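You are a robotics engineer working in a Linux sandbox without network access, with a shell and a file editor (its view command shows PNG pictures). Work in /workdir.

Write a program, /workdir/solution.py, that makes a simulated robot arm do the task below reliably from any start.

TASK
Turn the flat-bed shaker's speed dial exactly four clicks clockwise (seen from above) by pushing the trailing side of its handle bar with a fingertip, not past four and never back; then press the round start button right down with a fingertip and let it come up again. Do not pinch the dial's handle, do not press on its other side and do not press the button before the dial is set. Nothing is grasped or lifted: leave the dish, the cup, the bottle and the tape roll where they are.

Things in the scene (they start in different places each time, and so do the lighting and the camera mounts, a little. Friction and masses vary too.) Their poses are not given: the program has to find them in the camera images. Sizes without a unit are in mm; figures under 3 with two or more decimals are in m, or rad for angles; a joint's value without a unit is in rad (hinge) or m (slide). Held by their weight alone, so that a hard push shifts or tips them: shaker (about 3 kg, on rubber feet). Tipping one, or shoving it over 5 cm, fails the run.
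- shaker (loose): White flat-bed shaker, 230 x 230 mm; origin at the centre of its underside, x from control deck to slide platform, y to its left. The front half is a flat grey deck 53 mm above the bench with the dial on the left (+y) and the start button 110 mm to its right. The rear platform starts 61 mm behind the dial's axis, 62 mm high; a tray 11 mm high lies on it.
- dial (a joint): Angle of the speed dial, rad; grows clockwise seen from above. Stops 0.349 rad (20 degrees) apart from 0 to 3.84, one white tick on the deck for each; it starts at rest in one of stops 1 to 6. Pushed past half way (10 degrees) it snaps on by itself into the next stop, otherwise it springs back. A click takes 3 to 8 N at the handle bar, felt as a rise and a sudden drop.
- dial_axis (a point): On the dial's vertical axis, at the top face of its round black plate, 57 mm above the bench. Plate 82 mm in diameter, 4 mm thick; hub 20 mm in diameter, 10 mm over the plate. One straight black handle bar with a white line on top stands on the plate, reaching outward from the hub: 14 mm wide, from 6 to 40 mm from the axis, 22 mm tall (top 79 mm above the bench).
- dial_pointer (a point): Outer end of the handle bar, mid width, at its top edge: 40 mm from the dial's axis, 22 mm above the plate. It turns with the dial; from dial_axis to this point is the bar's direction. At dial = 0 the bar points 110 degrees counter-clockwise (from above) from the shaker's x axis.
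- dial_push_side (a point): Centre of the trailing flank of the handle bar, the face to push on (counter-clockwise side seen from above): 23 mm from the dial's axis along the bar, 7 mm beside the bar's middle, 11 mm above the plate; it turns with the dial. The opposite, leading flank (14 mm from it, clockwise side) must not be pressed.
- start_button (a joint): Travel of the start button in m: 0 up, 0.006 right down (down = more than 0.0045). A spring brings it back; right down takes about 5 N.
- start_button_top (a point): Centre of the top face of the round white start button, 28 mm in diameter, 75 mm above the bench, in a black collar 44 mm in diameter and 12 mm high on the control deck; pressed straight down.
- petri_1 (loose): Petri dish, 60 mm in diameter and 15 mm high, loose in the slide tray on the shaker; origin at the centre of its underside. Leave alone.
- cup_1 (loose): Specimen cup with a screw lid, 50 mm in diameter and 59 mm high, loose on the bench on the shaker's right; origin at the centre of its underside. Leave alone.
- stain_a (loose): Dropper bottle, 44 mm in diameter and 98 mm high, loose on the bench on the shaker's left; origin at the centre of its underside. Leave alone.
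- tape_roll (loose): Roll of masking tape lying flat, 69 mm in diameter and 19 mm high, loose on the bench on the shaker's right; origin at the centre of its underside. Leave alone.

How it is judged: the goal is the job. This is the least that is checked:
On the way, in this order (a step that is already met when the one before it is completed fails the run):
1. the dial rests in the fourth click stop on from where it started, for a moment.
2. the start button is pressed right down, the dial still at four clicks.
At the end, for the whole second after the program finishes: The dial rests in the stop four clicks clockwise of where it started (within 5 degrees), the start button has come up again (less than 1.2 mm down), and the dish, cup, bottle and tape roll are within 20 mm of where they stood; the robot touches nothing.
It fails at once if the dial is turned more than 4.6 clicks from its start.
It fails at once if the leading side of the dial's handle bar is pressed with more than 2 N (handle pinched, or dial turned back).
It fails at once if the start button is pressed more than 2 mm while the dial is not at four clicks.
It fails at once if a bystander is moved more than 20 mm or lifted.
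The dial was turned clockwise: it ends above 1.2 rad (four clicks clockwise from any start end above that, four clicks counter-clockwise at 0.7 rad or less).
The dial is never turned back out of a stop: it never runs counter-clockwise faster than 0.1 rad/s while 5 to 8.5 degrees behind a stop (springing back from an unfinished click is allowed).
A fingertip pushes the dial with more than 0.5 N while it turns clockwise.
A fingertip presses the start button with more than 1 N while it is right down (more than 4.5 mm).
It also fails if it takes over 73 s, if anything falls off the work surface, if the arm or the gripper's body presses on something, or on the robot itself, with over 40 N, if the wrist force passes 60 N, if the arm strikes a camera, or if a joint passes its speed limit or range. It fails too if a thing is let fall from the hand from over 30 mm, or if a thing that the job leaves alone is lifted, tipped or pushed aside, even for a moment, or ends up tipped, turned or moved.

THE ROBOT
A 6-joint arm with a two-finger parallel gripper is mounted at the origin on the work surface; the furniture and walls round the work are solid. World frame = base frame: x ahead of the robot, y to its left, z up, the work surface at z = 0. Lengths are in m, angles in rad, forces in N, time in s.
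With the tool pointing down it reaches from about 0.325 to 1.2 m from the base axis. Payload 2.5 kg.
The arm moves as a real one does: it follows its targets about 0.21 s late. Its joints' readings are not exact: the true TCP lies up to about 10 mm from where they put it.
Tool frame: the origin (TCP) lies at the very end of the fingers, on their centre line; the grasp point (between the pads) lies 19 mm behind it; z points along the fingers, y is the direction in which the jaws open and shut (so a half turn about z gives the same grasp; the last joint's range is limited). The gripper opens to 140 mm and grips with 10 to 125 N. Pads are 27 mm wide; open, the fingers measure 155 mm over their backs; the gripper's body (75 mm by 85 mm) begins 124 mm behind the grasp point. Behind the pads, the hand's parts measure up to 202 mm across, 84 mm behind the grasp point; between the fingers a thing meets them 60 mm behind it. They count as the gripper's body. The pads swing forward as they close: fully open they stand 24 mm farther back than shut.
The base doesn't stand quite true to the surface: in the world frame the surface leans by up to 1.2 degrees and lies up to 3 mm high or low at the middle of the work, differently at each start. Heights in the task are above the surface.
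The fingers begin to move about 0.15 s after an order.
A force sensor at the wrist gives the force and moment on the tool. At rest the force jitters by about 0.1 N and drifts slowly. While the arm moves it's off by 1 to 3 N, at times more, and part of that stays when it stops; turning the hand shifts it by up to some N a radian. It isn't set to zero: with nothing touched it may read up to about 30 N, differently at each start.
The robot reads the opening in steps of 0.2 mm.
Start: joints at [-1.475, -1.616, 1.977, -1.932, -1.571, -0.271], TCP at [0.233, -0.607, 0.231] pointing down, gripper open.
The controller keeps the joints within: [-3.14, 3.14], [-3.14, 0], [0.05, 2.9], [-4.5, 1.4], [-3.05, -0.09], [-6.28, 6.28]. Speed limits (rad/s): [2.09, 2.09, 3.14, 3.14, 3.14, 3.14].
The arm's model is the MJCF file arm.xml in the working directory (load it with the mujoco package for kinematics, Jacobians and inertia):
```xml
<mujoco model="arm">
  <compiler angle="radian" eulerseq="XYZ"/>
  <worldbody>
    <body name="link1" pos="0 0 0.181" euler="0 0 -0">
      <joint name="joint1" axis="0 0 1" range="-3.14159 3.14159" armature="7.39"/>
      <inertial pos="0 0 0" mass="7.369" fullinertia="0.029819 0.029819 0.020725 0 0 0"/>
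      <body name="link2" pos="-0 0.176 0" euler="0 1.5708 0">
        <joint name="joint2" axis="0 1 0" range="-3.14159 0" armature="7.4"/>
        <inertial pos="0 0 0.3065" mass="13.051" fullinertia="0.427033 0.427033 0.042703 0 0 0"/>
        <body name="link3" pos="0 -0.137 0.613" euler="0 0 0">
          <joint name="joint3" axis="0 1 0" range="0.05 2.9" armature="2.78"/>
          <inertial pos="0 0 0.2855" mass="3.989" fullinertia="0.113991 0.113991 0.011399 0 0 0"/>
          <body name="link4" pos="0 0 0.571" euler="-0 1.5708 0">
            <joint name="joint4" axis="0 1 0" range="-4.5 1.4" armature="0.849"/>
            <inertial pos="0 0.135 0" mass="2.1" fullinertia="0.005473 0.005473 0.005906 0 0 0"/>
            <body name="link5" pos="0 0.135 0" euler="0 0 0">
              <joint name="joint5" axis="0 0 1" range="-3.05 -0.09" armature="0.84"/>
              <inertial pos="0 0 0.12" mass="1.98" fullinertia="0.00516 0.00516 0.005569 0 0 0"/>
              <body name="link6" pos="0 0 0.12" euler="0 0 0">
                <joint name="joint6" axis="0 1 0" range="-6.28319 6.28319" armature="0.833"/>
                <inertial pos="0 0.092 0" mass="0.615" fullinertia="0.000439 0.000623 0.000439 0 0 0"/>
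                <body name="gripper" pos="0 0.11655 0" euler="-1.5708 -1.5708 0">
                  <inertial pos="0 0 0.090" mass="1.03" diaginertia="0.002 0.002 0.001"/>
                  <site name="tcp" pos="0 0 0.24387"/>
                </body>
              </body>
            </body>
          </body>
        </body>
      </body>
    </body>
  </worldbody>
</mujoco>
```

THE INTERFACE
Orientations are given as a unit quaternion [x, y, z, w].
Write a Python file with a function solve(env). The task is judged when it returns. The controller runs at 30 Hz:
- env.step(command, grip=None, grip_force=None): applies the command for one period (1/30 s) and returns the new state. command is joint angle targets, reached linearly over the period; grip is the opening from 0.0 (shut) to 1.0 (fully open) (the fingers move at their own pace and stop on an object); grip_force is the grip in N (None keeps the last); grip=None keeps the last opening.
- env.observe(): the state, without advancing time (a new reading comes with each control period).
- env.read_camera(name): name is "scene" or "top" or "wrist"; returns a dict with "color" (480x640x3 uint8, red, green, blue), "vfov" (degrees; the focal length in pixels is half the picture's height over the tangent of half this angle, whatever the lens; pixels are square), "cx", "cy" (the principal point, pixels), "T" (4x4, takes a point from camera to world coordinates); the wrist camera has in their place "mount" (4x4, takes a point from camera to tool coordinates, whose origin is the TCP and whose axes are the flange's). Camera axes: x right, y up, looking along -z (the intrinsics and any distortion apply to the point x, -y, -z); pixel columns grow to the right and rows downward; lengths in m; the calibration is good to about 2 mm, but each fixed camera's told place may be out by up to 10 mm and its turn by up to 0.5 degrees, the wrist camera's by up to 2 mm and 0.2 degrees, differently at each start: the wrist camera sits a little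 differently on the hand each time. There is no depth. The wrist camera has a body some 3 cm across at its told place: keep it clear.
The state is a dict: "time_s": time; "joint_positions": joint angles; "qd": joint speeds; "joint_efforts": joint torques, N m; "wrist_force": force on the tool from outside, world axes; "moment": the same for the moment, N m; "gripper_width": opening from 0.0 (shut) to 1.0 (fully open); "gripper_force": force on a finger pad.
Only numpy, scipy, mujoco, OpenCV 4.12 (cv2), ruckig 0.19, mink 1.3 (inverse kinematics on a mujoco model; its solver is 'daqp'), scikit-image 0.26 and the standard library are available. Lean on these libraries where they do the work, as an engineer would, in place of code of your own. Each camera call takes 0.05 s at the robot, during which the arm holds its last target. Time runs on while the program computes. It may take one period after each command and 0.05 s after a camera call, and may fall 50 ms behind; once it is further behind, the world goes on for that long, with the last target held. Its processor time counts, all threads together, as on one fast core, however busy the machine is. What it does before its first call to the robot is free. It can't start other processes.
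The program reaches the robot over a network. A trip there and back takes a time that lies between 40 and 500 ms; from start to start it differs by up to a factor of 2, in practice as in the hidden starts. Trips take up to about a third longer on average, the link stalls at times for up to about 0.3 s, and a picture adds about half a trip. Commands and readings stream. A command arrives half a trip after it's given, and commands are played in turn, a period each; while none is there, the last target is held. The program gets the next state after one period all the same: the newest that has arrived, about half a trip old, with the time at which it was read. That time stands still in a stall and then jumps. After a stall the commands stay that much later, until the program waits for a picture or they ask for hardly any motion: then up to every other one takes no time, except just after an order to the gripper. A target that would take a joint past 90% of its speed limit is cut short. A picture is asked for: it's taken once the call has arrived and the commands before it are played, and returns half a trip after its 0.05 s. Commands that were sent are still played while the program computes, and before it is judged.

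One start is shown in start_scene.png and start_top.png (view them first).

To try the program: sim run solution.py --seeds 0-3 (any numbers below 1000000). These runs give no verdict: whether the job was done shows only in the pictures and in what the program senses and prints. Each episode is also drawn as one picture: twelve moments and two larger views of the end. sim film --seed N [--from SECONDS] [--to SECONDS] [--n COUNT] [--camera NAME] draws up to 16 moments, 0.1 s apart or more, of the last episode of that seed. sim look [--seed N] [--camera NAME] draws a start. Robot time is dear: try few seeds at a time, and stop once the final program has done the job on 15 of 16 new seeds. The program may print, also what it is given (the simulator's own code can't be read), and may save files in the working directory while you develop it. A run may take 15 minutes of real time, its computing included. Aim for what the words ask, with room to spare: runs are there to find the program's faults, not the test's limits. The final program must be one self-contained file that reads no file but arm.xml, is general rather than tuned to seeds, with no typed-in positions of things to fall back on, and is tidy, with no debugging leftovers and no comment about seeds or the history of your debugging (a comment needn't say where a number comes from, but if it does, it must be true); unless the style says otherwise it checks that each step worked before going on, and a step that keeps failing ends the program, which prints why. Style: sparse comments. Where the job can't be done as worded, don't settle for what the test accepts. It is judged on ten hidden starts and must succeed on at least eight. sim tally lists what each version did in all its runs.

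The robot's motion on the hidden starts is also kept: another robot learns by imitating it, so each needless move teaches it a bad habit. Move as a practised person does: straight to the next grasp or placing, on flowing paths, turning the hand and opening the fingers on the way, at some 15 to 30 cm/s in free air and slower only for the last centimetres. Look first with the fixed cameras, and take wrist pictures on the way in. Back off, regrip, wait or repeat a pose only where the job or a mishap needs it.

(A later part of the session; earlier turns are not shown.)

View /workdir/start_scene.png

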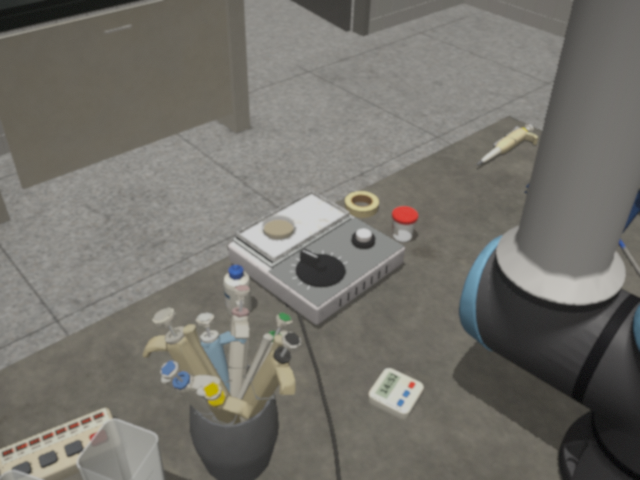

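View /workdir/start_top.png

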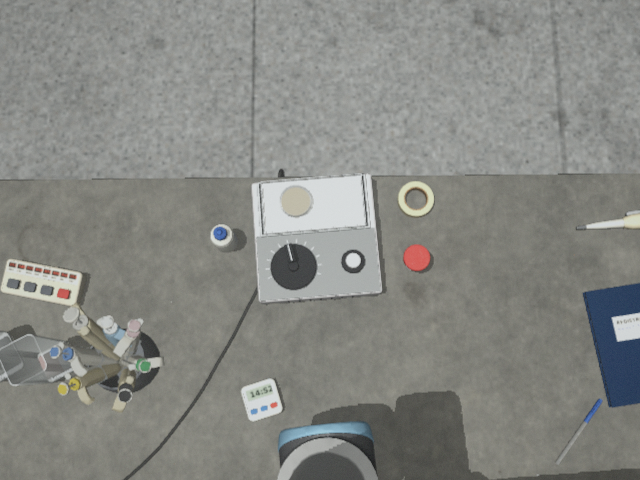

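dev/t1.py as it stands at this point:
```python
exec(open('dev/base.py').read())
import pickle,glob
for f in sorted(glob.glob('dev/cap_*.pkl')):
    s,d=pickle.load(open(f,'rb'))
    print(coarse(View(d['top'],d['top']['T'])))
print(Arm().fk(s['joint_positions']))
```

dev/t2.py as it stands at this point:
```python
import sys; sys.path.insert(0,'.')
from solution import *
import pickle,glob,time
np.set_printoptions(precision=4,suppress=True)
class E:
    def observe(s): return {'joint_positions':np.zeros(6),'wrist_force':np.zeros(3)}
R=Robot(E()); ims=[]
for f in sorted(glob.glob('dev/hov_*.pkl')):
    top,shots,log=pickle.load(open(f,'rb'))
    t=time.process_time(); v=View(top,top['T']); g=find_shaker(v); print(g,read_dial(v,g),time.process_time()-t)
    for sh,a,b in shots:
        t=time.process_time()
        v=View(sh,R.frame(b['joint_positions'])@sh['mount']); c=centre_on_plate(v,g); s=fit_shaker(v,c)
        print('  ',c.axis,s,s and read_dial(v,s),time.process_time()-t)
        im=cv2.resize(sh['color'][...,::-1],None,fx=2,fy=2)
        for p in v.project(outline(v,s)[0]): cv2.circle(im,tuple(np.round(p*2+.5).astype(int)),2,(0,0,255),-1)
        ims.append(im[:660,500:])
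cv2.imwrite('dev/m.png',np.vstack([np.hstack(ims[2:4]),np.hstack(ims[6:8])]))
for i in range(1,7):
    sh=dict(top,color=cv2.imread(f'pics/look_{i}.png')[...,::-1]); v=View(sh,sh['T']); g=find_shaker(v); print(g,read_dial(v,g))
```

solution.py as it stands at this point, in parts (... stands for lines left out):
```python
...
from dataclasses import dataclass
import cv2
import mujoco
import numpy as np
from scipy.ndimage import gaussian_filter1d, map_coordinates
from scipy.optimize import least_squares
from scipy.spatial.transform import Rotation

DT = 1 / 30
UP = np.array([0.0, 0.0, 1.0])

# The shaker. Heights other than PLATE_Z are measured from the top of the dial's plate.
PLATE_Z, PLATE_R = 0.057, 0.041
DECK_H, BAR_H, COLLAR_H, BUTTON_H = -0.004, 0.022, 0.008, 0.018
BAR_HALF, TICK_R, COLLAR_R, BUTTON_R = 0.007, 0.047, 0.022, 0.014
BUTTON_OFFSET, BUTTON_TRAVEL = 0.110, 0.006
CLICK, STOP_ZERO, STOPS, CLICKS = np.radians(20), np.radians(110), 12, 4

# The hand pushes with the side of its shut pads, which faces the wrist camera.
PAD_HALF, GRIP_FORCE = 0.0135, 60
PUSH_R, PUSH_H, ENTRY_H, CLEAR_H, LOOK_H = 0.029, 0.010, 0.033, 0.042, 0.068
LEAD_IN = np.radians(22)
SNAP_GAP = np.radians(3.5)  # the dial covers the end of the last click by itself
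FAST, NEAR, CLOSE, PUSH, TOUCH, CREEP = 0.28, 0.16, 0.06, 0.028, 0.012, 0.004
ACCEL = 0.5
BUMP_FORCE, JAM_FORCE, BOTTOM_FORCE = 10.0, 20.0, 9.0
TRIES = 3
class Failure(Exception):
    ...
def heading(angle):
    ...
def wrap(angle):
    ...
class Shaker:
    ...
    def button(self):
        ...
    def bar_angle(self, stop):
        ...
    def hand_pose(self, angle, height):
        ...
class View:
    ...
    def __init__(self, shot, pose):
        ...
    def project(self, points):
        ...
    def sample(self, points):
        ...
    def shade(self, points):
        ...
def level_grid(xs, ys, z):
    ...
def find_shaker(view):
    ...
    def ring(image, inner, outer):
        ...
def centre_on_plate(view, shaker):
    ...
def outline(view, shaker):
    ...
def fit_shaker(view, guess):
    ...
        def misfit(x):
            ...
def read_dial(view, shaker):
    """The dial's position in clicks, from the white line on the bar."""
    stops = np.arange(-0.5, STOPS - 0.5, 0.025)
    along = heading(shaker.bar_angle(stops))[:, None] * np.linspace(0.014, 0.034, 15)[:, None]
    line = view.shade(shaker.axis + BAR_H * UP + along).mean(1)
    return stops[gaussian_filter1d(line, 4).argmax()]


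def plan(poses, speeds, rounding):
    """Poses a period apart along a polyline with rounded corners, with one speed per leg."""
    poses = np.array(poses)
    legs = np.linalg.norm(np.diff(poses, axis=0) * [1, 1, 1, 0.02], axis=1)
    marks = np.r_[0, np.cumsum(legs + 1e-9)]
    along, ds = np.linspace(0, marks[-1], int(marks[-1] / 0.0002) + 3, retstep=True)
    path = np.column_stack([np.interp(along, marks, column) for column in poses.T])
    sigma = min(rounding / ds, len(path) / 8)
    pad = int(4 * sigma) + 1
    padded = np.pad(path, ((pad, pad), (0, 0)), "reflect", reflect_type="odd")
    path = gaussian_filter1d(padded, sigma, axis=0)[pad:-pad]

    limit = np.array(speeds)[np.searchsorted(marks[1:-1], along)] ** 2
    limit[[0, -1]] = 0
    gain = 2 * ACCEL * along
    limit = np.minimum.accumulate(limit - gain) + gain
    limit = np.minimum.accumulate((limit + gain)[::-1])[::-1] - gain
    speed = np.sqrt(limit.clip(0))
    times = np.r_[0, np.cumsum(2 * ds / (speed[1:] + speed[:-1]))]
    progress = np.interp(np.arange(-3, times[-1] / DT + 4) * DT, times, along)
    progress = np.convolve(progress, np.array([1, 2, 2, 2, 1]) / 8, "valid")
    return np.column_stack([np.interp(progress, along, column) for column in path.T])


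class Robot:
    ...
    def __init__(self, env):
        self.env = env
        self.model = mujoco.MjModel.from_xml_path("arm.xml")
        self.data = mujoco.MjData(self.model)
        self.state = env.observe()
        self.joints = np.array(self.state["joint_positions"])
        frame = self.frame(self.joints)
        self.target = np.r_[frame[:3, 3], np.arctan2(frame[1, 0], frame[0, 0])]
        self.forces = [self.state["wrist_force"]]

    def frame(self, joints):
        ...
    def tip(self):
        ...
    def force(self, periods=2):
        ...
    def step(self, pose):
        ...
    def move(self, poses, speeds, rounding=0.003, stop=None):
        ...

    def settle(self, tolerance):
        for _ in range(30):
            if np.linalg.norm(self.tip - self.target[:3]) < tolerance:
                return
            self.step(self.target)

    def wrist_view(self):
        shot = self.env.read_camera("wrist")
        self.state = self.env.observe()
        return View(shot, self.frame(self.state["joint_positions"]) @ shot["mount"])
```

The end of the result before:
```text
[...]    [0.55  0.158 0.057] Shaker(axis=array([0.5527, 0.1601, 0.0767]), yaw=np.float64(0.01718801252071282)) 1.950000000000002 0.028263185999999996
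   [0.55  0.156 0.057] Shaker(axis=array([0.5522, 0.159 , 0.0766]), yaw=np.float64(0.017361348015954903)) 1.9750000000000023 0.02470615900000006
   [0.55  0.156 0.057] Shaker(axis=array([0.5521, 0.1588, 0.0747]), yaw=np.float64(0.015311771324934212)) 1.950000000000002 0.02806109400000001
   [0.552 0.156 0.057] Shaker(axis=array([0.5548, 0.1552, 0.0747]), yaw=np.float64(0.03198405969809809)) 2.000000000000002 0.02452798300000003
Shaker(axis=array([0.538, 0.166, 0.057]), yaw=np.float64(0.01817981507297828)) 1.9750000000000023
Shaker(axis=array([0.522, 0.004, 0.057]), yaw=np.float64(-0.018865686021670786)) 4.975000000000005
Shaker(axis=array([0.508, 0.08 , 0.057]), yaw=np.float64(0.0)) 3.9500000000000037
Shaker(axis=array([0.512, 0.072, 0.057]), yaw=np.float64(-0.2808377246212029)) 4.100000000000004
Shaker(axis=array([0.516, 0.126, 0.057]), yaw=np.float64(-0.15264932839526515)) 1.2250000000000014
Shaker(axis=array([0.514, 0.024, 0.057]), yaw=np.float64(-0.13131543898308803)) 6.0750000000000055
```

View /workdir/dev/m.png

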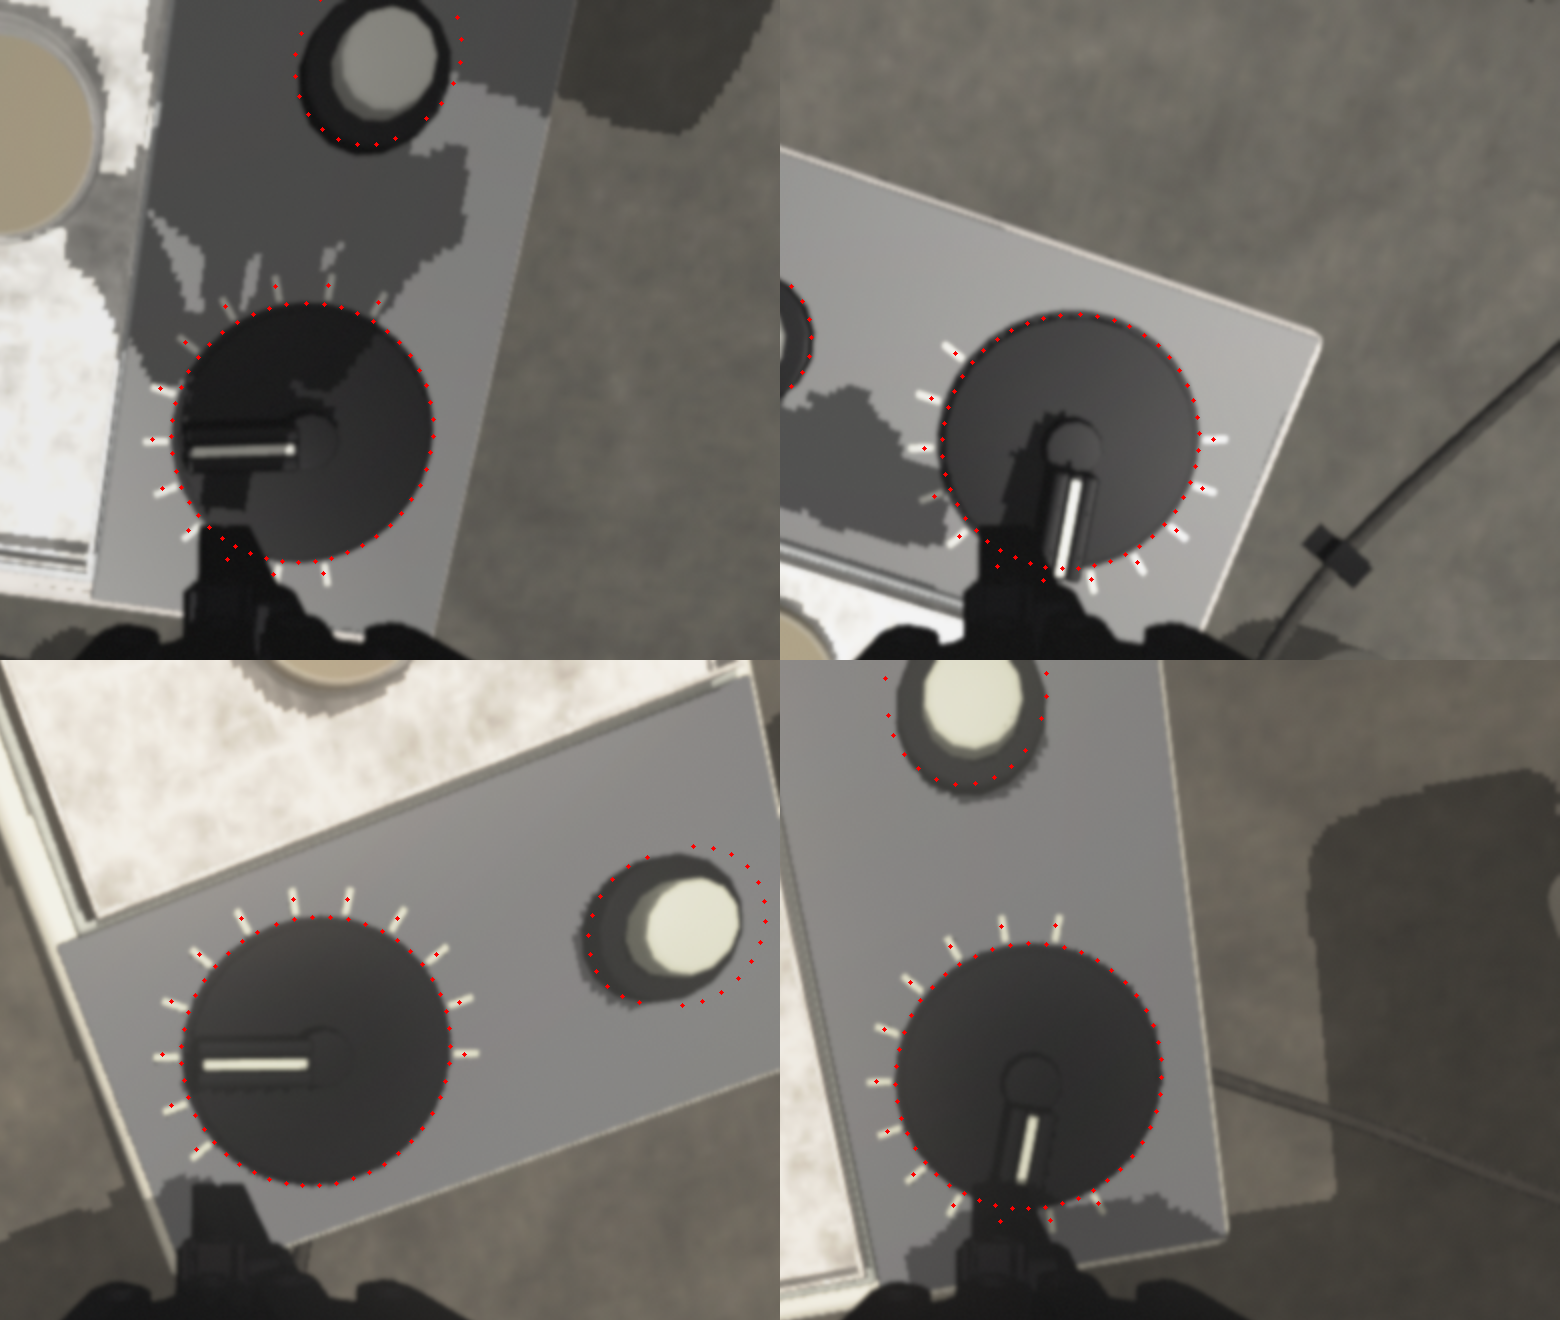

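```bash
cd /workdir; cat > dev/t3.py <<'E'
import sys; sys.path.insert(0,'.')
import solution as S
from solution import *
import pickle,glob,time
np.set_printoptions(precision=4,suppress=True)
class E:
    def observe(s): return {'joint_positions':np.zeros(6),'wrist_force':np.zeros(3)}
R=Robot(E()); ims=[]
for r in (0.042,0.043,0.0435,0.044):
  S.PLATE_R=r; print(r)
  for f in sorted(glob.glob('dev/hov_*.pkl')):
    top,shots,log=pickle.load(open(f,'rb'))
    v=View(top,top['T']); g=find_shaker(v)
    for sh,a,b in shots[1:]:
        v=View(sh,R.frame(b['joint_positions'])@sh['mount']); c=centre_on_plate(v,g); s=fit_shaker(v,c)
        print('  ',s,s and read_dial(v,s))
        if r==0.043:
            im=cv2.resize(sh['color'][...,::-1],None,fx=2,fy=2)
            for p in v.project(outline(v,s)[0]): cv2.circle(im,tuple(np.round(p*2+.5).astype(int)),2,(0,0,255),-1)
            ims.append(im[:660,300:])
cv2.imwrite('dev/m.png',np.vstack([np.hstack(ims[1:3]),np.hstack(ims[4:6])]))
top,shots,log=pickle.load(open(sorted(glob.glob('dev/hov_*.pkl'))[0],'rb'))
z=shots[3][0]['color'][130:310,310:490,::-1]; z=np.clip(z*2.2,0,255).astype(np.uint8)
top,shots,log=pickle.load(open(sorted(glob.glob('dev/hov_*.pkl'))[1],'rb'))
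y=shots[2][0]['color'][105:285,320:500,::-1]; y=np.clip(y*2.2,0,255).astype(np.uint8)
cv2.imwrite('dev/z.png',cv2.resize(np.hstack([z,y]),None,fx=5,fy=5,interpolation=cv2.INTER_CUBIC))
E
python dev/t3.py
```

View /workdir/dev/m.png

View /workdir/dev/z.png

```text
0.042
   Shaker(axis=array([0.5417, 0.0028, 0.0648]), yaw=np.float64(-0.0317939445830793)) 4.975000000000005
   Shaker(axis=array([0.5417, 0.0027, 0.0644]), yaw=np.float64(-0.033509164915166124)) 4.950000000000005
   Shaker(axis=array([0.5441, 0.0004, 0.0651]), yaw=np.float64(-0.018631138619131956)) 4.975000000000005
   Shaker(axis=array([0.5513, 0.158 , 0.0696]), yaw=np.float64(0.020474119663372044)) 1.9750000000000023
   Shaker(axis=array([0.5512, 0.1579, 0.0688]), yaw=np.float64(0.017409370127336392)) 1.950000000000002
   Shaker(axis=array([0.5542, 0.1561, 0.0686]), yaw=np.float64(0.02997906807540686)) 1.9750000000000023
0.043
   Shaker(axis=array([0.5404, 0.0035, 0.0579]), yaw=np.float64(-0.021118840967147452)) 4.975000000000005
   Shaker(axis=array([0.5404, 0.0033, 0.0583]), yaw=np.float64(-0.01940870656025667)) 4.975000000000005
   Shaker(axis=array([0.5447, 0.0016, 0.0594]), yaw=np.float64(-0.024585081937149946)) 4.950000000000005
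   Shaker(axis=array([0.5503, 0.157 , 0.0629]), yaw=np.float64(0.02051365106764855)) 1.950000000000002
   Shaker(axis=array([0.5501, 0.1568, 0.0625]), yaw=np.float64(0.02131655971472832)) 1.950000000000002
   Shaker(axis=array([0.5535, 0.157 , 0.0625]), yaw=np.float64(0.022219732597818235)) 1.925000000000002
0.0435
   Shaker(axis=array([0.5402, 0.0035, 0.0563]), yaw=np.float64(-0.02208785748503858)) 4.950000000000005
   Shaker(axis=array([0.5399, 0.0035, 0.0559]), yaw=np.float64(-0.02335769589732868)) 4.950000000000005
   Shaker(axis=array([0.545 , 0.0021, 0.0567]), yaw=np.float64(-0.025457081579904433)) 4.925000000000005
   Shaker(axis=array([0.5499, 0.1565, 0.0601]), yaw=np.float64(0.02477219770667456)) 1.9750000000000023
   Shaker(axis=array([0.5497, 0.1563, 0.0599]), yaw=np.float64(0.021222737102592426)) 1.950000000000002
   Shaker(axis=array([0.5532, 0.1574, 0.0595]), yaw=np.float64(0.030377765848790463)) 1.950000000000002
0.044
   Shaker(axis=array([0.5395, 0.0035, 0.0559]), yaw=np.float64(-0.017309586985605037)) 4.975000000000005
   Shaker(axis=array([0.5392, 0.004 , 0.0526]), yaw=np.float64(-0.024692616967220277)) 4.950000000000005
   Shaker(axis=array([0.5453, 0.0022, 0.0551]), yaw=np.float64(-0.023426380497139257)) 4.925000000000005
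   Shaker(axis=array([0.5495, 0.1559, 0.0569]), yaw=np.float64(0.029579190708034515)) 1.9750000000000023
   Shaker(axis=array([0.5493, 0.1558, 0.0569]), yaw=np.float64(0.028334996651151058)) 1.9750000000000023
   Shaker(axis=array([0.5529, 0.1578, 0.0566]), yaw=np.float64(0.029881464723801408)) 1.950000000000002
```

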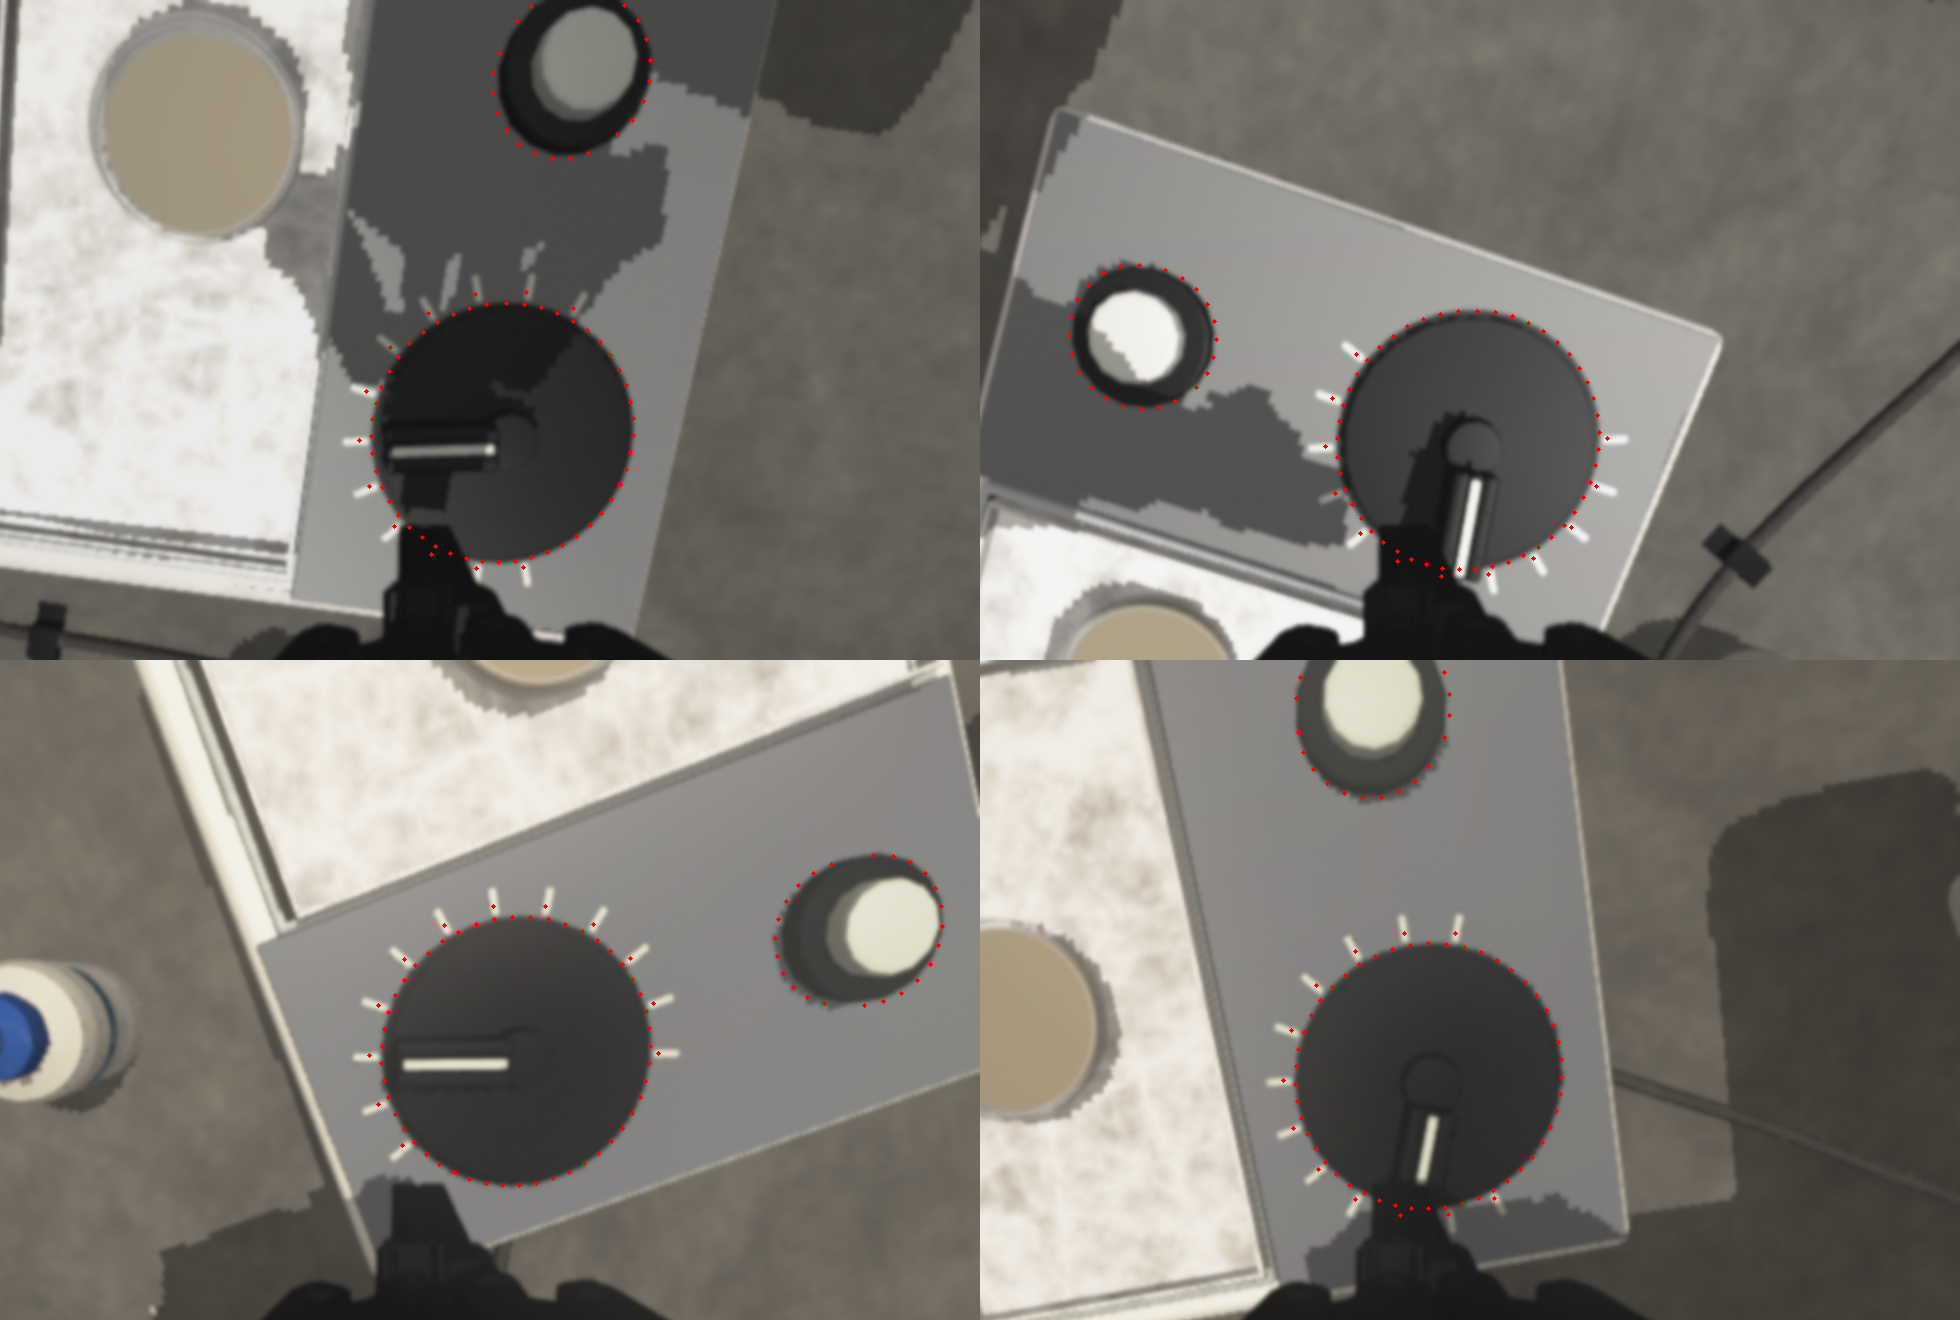

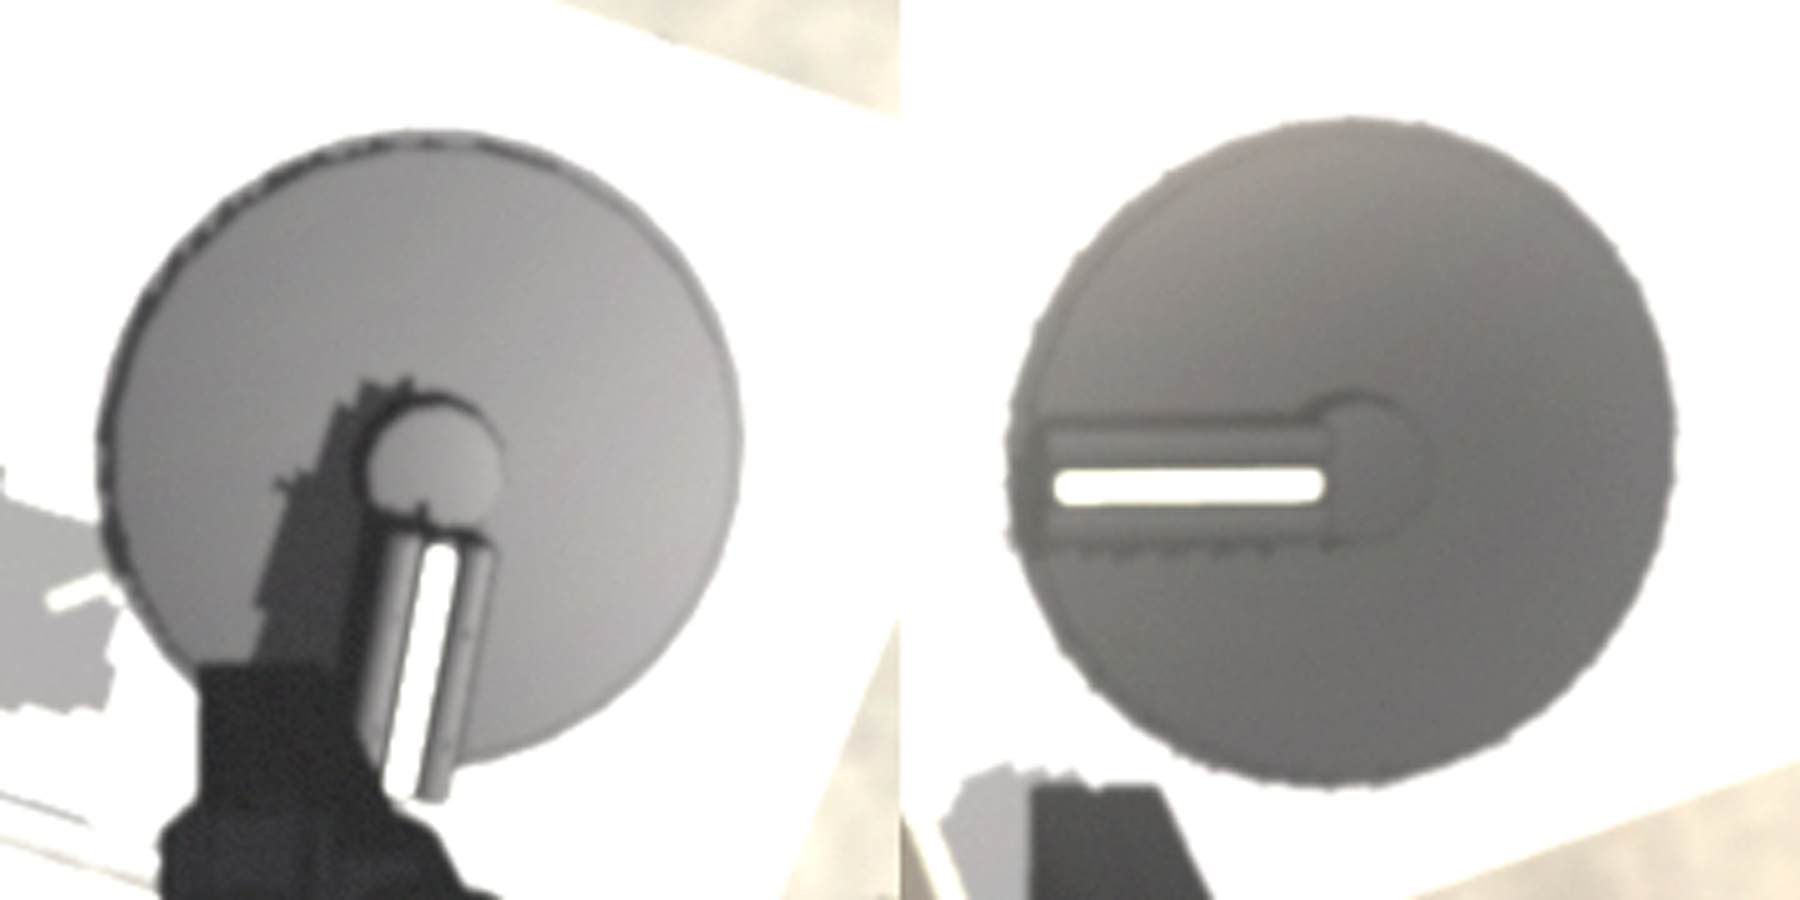

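```bash
cd /workdir; for s in 0 2 3 4 5 6 7 8; do sim look --seed $s --camera wrist; done
python - <<'E'
import re
s=open('solution.py').read()
s=s.replace('''PLATE_Z, PLATE_R = 0.057, 0.041
''','''PLATE_Z = 0.057
DISC_R = 0.0438  # the dark ring on the deck, which shows all round the plate
''').replace('PLATE_R','DISC_R').replace('0.007, 0.047, 0.022','0.007, 0.050, 0.022')
s=s.replace("(shaker.axis, DISC_R, 0.0, 48)","(shaker.axis, DISC_R, DECK_H, 48)")
s=s.replace('''def plan(poses''','''def calibrate_mount(shot):
    """The wrist camera's mount, shifted so that the open fingertips lie where the picture shows them."""
    view, cell = View(shot, shot["mount"]), 0.0002
    span = np.arange(-0.009, 0.009, cell)[:, None, None]

    def edge(points, outward):
        rise = gaussian_filter1d(view.shade(points + span * outward).mean(1), 3, order=1)
        return span[rise.argmax(), 0, 0] * outward, rise.max()

    x, y = np.eye(3)[:2]
    shifts = []
    for side in (-1, 1):
        corner = np.array([PAD_HALF, side * OPEN_HALF, -OPEN_SETBACK])
        across, contrast = edge(corner - np.linspace(0.009, 0.019, 9)[:, None] * x, -side * y)
        along, sharpness = edge(corner + across + side * np.linspace(0.002, 0.005, 5)[:, None] * y, x)
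        if min(contrast, sharpness) > 0.02:
            shifts.append(across + along)
    if not shifts:
        return None
    mount = shot["mount"].copy()
    mount[:3, 3] -= np.mean(shifts, axis=0)
    return mount


def plan(poses''').replace("PAD_HALF, GRIP_FORCE = 0.0135, 60","PAD_HALF, OPEN_HALF, OPEN_SETBACK, GRIP_FORCE = 0.0135, 0.070, 0.024, 60")
open('solution.py','w').write(s)
E
cat > dev/t4.py <<'E'
src=open('solution.py').read().replace("        if min(contrast","        print('    ',(across+along)*1e3,contrast,sharpness)\n        if min(contrast")
exec(src)
import pickle,glob
np.set_printoptions(precision=2,suppress=True)
s,d=pickle.load(open(sorted(glob.glob('dev/cap_*.pkl'))[0],'rb'))
ims=[]
for i in range(7,16):
    im=cv2.imread(f'pics/look_{i}.png'); ims.append(im[200:380,120:600])
    m=calibrate_mount(dict(d['wrist'],color=im[...,::-1])); print(i,(m-d['wrist']['mount'])[:3,3]*1e3)
cv2.imwrite('dev/m.png',np.vstack([np.hstack(ims[i:i+3]) for i in (0,3,6)]))
E
python dev/t4.py
```

View /workdir/dev/m.png

```text
picture: /workdir/pics/look_8.png
picture: /workdir/pics/look_9.png
picture: /workdir/pics/look_10.png
picture: /workdir/pics/look_11.png
picture: /workdir/pics/look_12.png
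picture: /workdir/pics/look_13.png
picture: /workdir/pics/look_14.png
picture: /workdir/pics/look_15.png
     [-3.2 -1.2 -0. ] 0.1315787 0.06744814
     [-3.2 -0.  -0. ] 0.08387614 0.07376911
7 [3.2 0.6 0. ]
     [-3.6  0.6  0. ] 0.123954676 0.07208034
     [-3.6  2.2  0. ] 0.1283983 0.11961564
8 [ 3.6 -1.4  0. ]
     [-3.4  0.6  0. ] 0.14149302 0.08292535
     [-4.   1.8  0. ] 0.10102822 0.09107906
9 [ 3.7 -1.2  0. ]
     [-2.4  0.   0. ] 0.13508496 0.07564665
     [-2.8  1.8  0. ] 0.13837323 0.12556024
10 [ 2.6 -0.9  0. ]
     [-1.4  0.6  0. ] 0.11807019 0.06319941
     [-1.4  0.8  0. ] 0.10896802 0.10642597
11 [ 1.4 -0.7  0. ]
     [-0.4  1.   0. ] 0.11534387 0.060412474
     [-1.2  1.8  0. ] 0.16577059 0.14957304
12 [ 0.8 -1.4  0. ]
     [-3.   0.2  0. ] 0.14888951 0.08413445
     [-3.2  2.8  0. ] 0.15657796 0.14279935
13 [ 3.1 -1.5  0. ]
     [-2.8 -0.4 -0. ] 0.14973679 0.093047895
     [-2.8  1.4  0. ] 0.15523884 0.13716817
14 [ 2.8 -0.5  0. ]
     [-2.8 -0.6 -0. ] 0.15720914 0.09014787
     [-3.6  1.4  0. ] 0.16241202 0.14261043
15 [ 3.2 -0.4  0. ]
```

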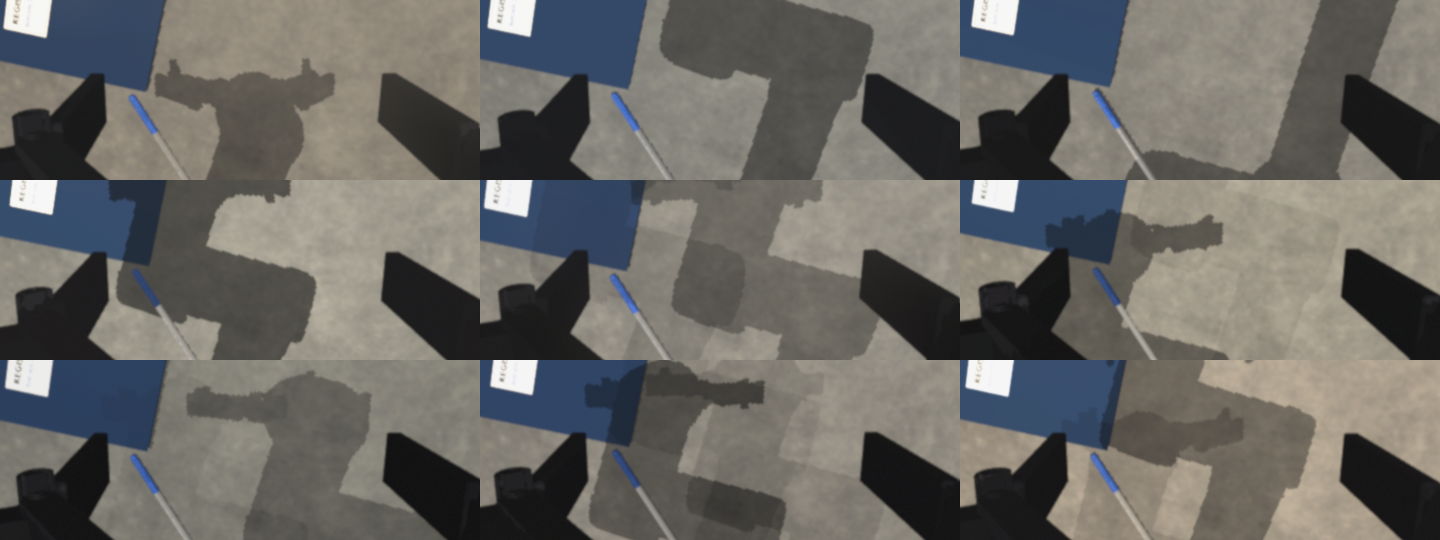

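```bash
cd /workdir; python - <<'E'
s=open('solution.py').read()
a=s.index('    view, cell = View(shot, shot["mount"])'); b=s.index('def plan(')
s=s[:a]+'''    view = View(shot, shot["mount"])
    span = np.arange(-0.009, 0.009, 0.0002)
    x, y = np.eye(3)[:2]
    corners = {side: np.array([PAD_HALF, side * OPEN_HALF, -OPEN_SETBACK]) for side in (-1, 1)}

    def rise(points, direction):
        profile = view.shade(points + span[:, None, None] * direction).mean(1)
        return gaussian_filter1d(profile, 3, order=1)

    inner = np.linspace(0.009, 0.019, 9)[:, None] * x
    shift_y = np.mean([span[(-side * rise(corner - inner, y)).argmax()] for side, corner in corners.items()])
    front = np.linspace(0.002, 0.005, 5)[:, None] * y
    edge = sum(rise(corner + shift_y * y + side * front, x) for side, corner in corners.items())
    if edge.max() < 0.05:
        return None
    mount = shot["mount"].copy()
    mount[:2, 3] -= span[edge.argmax()], shift_y
    return mount


'''+s[b:]
s=s[:s.index('    def wrist_view')]+'''    def wrist_view(self):
        self.settle(0.003)
        shot = self.env.read_camera("wrist")
        self.state = self.env.observe()
        return View(shot, self.frame(self.state["joint_positions"]) @ self.mount)


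def retry(look, complaint):
    for _ in range(TRIES):
        result = look()
        if result is not None:
            return result
    raise Failure(complaint)


def inspect(robot, guess):
    """The shaker's pose and the dial's position, from a wrist picture."""

    def look():
        view = robot.wrist_view()
        shaker = fit_shaker(view, centre_on_plate(view, guess))
        return shaker and (shaker, read_dial(view, shaker))

    return retry(look, "the wrist camera cannot make out the dial")


def approach(robot):
    """Find the shaker from above and bring the hand over the trailing side of the bar."""

    def look():
        shot = robot.env.read_camera("top")
        view = View(shot, shot["T"])
        shaker = find_shaker(view)
        return shaker and (shaker, read_dial(view, shaker))

    shaker, dial = retry(look, "the top camera cannot find the shaker")
    over = shaker.hand_pose(shaker.bar_angle(dial) + LEAD_IN, LOOK_H)
    robot.move([over], [FAST])
    return inspect(robot, shaker)


def turn_dial(robot, shaker, dial):
    """Come down behind the bar and sweep it round; returns the shaker as last seen."""
    if abs(dial - round(dial)) > 0.3 or round(dial) + CLICKS >= STOPS:
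        raise Failure(f"the dial reads {dial:.2f}, which is no stop to start from")
    goal = round(dial) + CLICKS
    angle = shaker.bar_angle(round(dial)) + LEAD_IN
    end = shaker.bar_angle(goal) + SNAP_GAP
    poses = [shaker.hand_pose(angle, ENTRY_H), shaker.hand_pose(angle, PUSH_H)]
    speeds = [NEAR, CLOSE]
    rest = robot.force()

    def blocked():
        force = robot.force() - rest
        return force[2] > BUMP_FORCE or np.linalg.norm(force[:2]) > JAM_FORCE

    for _ in range(TRIES):
        arc = [shaker.hand_pose(a, PUSH_H) for a in np.linspace(angle, end, 30)[1:]]
        if not robot.move(poses + arc, speeds + [PUSH] * len(arc), stop=blocked):
            robot.move([np.r_[robot.tip + CLEAR_H * UP, robot.target[3]]], [NEAR])
            raise Failure("the hand met more resistance than a click takes")
        seen, dial = inspect(robot, shaker)
        if abs(dial - goal) < 0.2:
            return seen
        if not goal - 1.2 < dial < goal:
            break
        poses, speeds, angle, end = [], [], end, end - 0.3 * CLICK
    robot.move([robot.target + np.r_[CLEAR_H * UP, 0]], [NEAR])
    raise Failure(f"the dial reads {dial:.2f} instead of {goal}")


def press_button(robot, shaker):
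    """Hop over the bar, press the button until its hard stop is felt, and rise clear."""
    yaw = robot.target[3]

    def over_button(height):
        return np.r_[shaker.button + height * UP, yaw]

    lifted = robot.target.copy()
    lifted[:3] -= 0.005 * heading(yaw)
    lifted[2] = shaker.axis[2] + CLEAR_H
    robot.move([lifted, over_button(CLEAR_H - BUTTON_H), over_button(0.004)], [NEAR, NEAR, CLOSE], 0.005)
    rest = robot.force(6)[2]

    def bottomed():
        return robot.force()[2] - rest > BOTTOM_FORCE

    missed = robot.move([over_button(-0.003), over_button(-BUTTON_TRAVEL - 0.006)], [TOUCH, CREEP], 0.001, bottomed)
    robot.move([over_button(0.002), over_button(0.05)], [CLOSE, NEAR])
    robot.settle(0.001)


def solve(env):
    try:
        robot = Robot(env)
        shaker, dial = approach(robot)
        shaker = turn_dial(robot, shaker, dial)
        press_button(robot, shaker)
        print("Done: dial turned four clicks and start button pressed.")
    except Failure as failure:
        print(f"Stopped: {failure}.")
'''
s=s.replace('''        self.forces = [self.state["wrist_force"]]
''','''        self.forces = [self.state["wrist_force"]]
        self.mount = retry(lambda: calibrate_mount(env.read_camera("wrist")), "the fingertips are not in view")
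''')
open('solution.py','w').write(s)
E
cat > dev/wrap.py <<'E'

import pickle, time
_solve=solve; _inspect=inspect; LOG=dict(steps=[],shots=[],fits=[])
def inspect(robot,g):
    r=_inspect(robot,g); LOG['fits'].append((len(LOG['steps']),r[0].axis,r[0].yaw,r[1])); LOG['mount']=robot.mount
    print('t=%.2f'%robot.state['time_s'],np.round(r[0].axis*1e3,1),'yaw %.1f dial %.2f'%(np.degrees(r[0].yaw),r[1])); return r
class W:
    def __init__(s,e): s.e=e
    def observe(s): return s.e.observe()
    def step(s,q,**k):
        r=s.e.step(q,**k); LOG['steps'].append((q.copy(),r)); return r
    def read_camera(s,n):
        r=s.e.read_camera(n); LOG['shots'].append((n,len(LOG['steps']),r,s.e.observe())); return r
def solve(env):
    try: _solve(W(env))
    finally:
        f='/workdir/dev/log_%d.pkl'%int(time.time()*1000); print(f); pickle.dump(LOG,open(f,'wb'))
E
cat > dev/plot.py <<'E'
import sys; sys.path.insert(0,'.')
from solution import *
import pickle,glob
m=mujoco.MjModel.from_xml_path('arm.xml'); d=mujoco.MjData(m)
def fk(q):
    d.qpos[:]=q; mujoco.mj_kinematics(m,d); R=d.site_xmat[0].reshape(3,3); return np.r_[d.site_xpos[0],np.arctan2(R[1,0],R[0,0])]
def panel(series,xr,yr,xs,ys,title,W=620,H=300):
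    im=np.full((H,W,3),255,np.uint8)
    P=lambda x,y:np.c_[(np.asarray(x)-xr[0])/(xr[1]-xr[0])*W,H-(np.asarray(y)-yr[0])/(yr[1]-yr[0])*H].astype(np.int32)
    for x in np.arange(np.ceil(xr[0]/xs)*xs,xr[1],xs):
        p=P([x],[0])[0]; cv2.line(im,(p[0],0),(p[0],H),(220,)*3); cv2.putText(im,'%g'%x,(p[0],H-3),0,.4,(0,0,0))
    for y in np.arange(np.ceil(yr[0]/ys)*ys,yr[1],ys):
        p=P([0],[y])[0]; cv2.line(im,(0,p[1]),(W,p[1]),(220,)*3); cv2.putText(im,'%g'%y,(0,p[1]),0,.4,(0,0,0))
    for (x,y),c in zip(series,[(200,0,0),(0,0,220),(0,150,0),(0,0,0)]): cv2.polylines(im,[P(x,y)],False,c,1,cv2.LINE_AA)
    cv2.putText(im,title,(40,14),0,.5,(0,0,0)); cv2.rectangle(im,(0,0),(W-1,H-1),(0,0,0)); return im
rows=[]
for f in sorted(glob.glob('dev/log_*.pkl'))[-int(sys.argv[1]):]:
    L=pickle.load(open(f,'rb')); st=L['steps']
    t=np.array([s['time_s'] for q,s in st]); X=np.array([fk(s['joint_positions']) for q,s in st]); C=np.array([fk(q) for q,s in st]); F=np.array([s['wrist_force'] for q,s in st])
    i0,ax,yaw,dial=L['fits'][0]; i1,ax1,yaw1,_=L['fits'][1]; sh=Shaker(ax,yaw); b=Shaker(ax1,yaw1).button
    ang=np.degrees(wrap(sh.bar_angle(round(dial))-X[:,3]-np.pi/2)); G=F-F[i0+3:i0+10].mean(0); k=slice(i0,i1+5)
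    ft=-(G*heading(X[:,3])).sum(1); fr=(G*heading(X[:,3]+np.pi/2)).sum(1)
    p1=panel([(ang[k],ft[k]),(ang[k],fr[k]),(ang[k],G[k,2])],(-25,90),(-6,12),10,2,f[-12:]+' push/radial/z N vs hand angle')
    k=np.where((np.arange(len(t))>i1+25)&(np.linalg.norm(X[:,:2]-b[:2],axis=1)<.004))[0]; z0=F[k[:10],2].mean()
    p2=panel([((b[2]-X[k,2])*1e3,F[k,2]-z0)],(-10,12),(-4,36),2,4,'Fz vs depth mm')
    v=np.linalg.norm(X[4:,:3]-X[:-4,:3],axis=1)/np.maximum(t[4:]-t[:-4],.01)
    p3=panel([(t[2:-2],v*100),(t,X[:,2]*100),(t,F[:,2]-z0)],(0,16),(-2,36),1,5,'speed cm/s, z cm, Fz')
    rows.append(np.hstack([p1,p2,p3]))
cv2.imwrite('dev/m.png',np.vstack(rows))
E
cat solution.py dev/wrap.py > dev/run.py; sim run dev/run.py --seeds 1-2; python dev/plot.py 2
```

View /workdir/dev/m.png

```text
seed 1: ran (14.21 s, 0.07 s of it while the program computed)
  peaks (forces smoothed over 0.04 s; joint_speed as a share of its limit): {'wrist_N': 26.59, 'joint_speed': 0.33}
  printed:
    t=4.43 [552.8 155.2  61.7] yaw 1.6 dial 2.00
    t=8.14 [551.5 154.3  61.5] yaw 0.4 dial 5.65
    t=8.65 [551.5 154.3  61.6] yaw 0.4 dial 6.00
    Done: dial turned four clicks and start button pressed.
    /workdir/dev/log_1799222881778.pkl
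seed 2: ran (13.78 s, 0.07 s of it while the program computed)
  peaks (forces smoothed over 0.04 s; joint_speed as a share of its limit): {'wrist_N': 25.83, 'joint_speed': 0.28}
  printed:
    t=3.92 [5.417e+02 5.000e-01 5.750e+01] yaw -1.0 dial 5.03
    t=7.62 [541.5  -0.   59.2] yaw -3.2 dial 8.70
    t=8.09 [ 5.415e+02 -1.000e-01  5.930e+01] yaw -3.2 dial 9.08
    Done: dial turned four clicks and start button pressed.
    /workdir/dev/log_1799222881420.pkl
seed 1 drawn, picture: /workdir/pics/film_6_1.png
seed 2 drawn, picture: /workdir/pics/film_6_2.png
2 run
```

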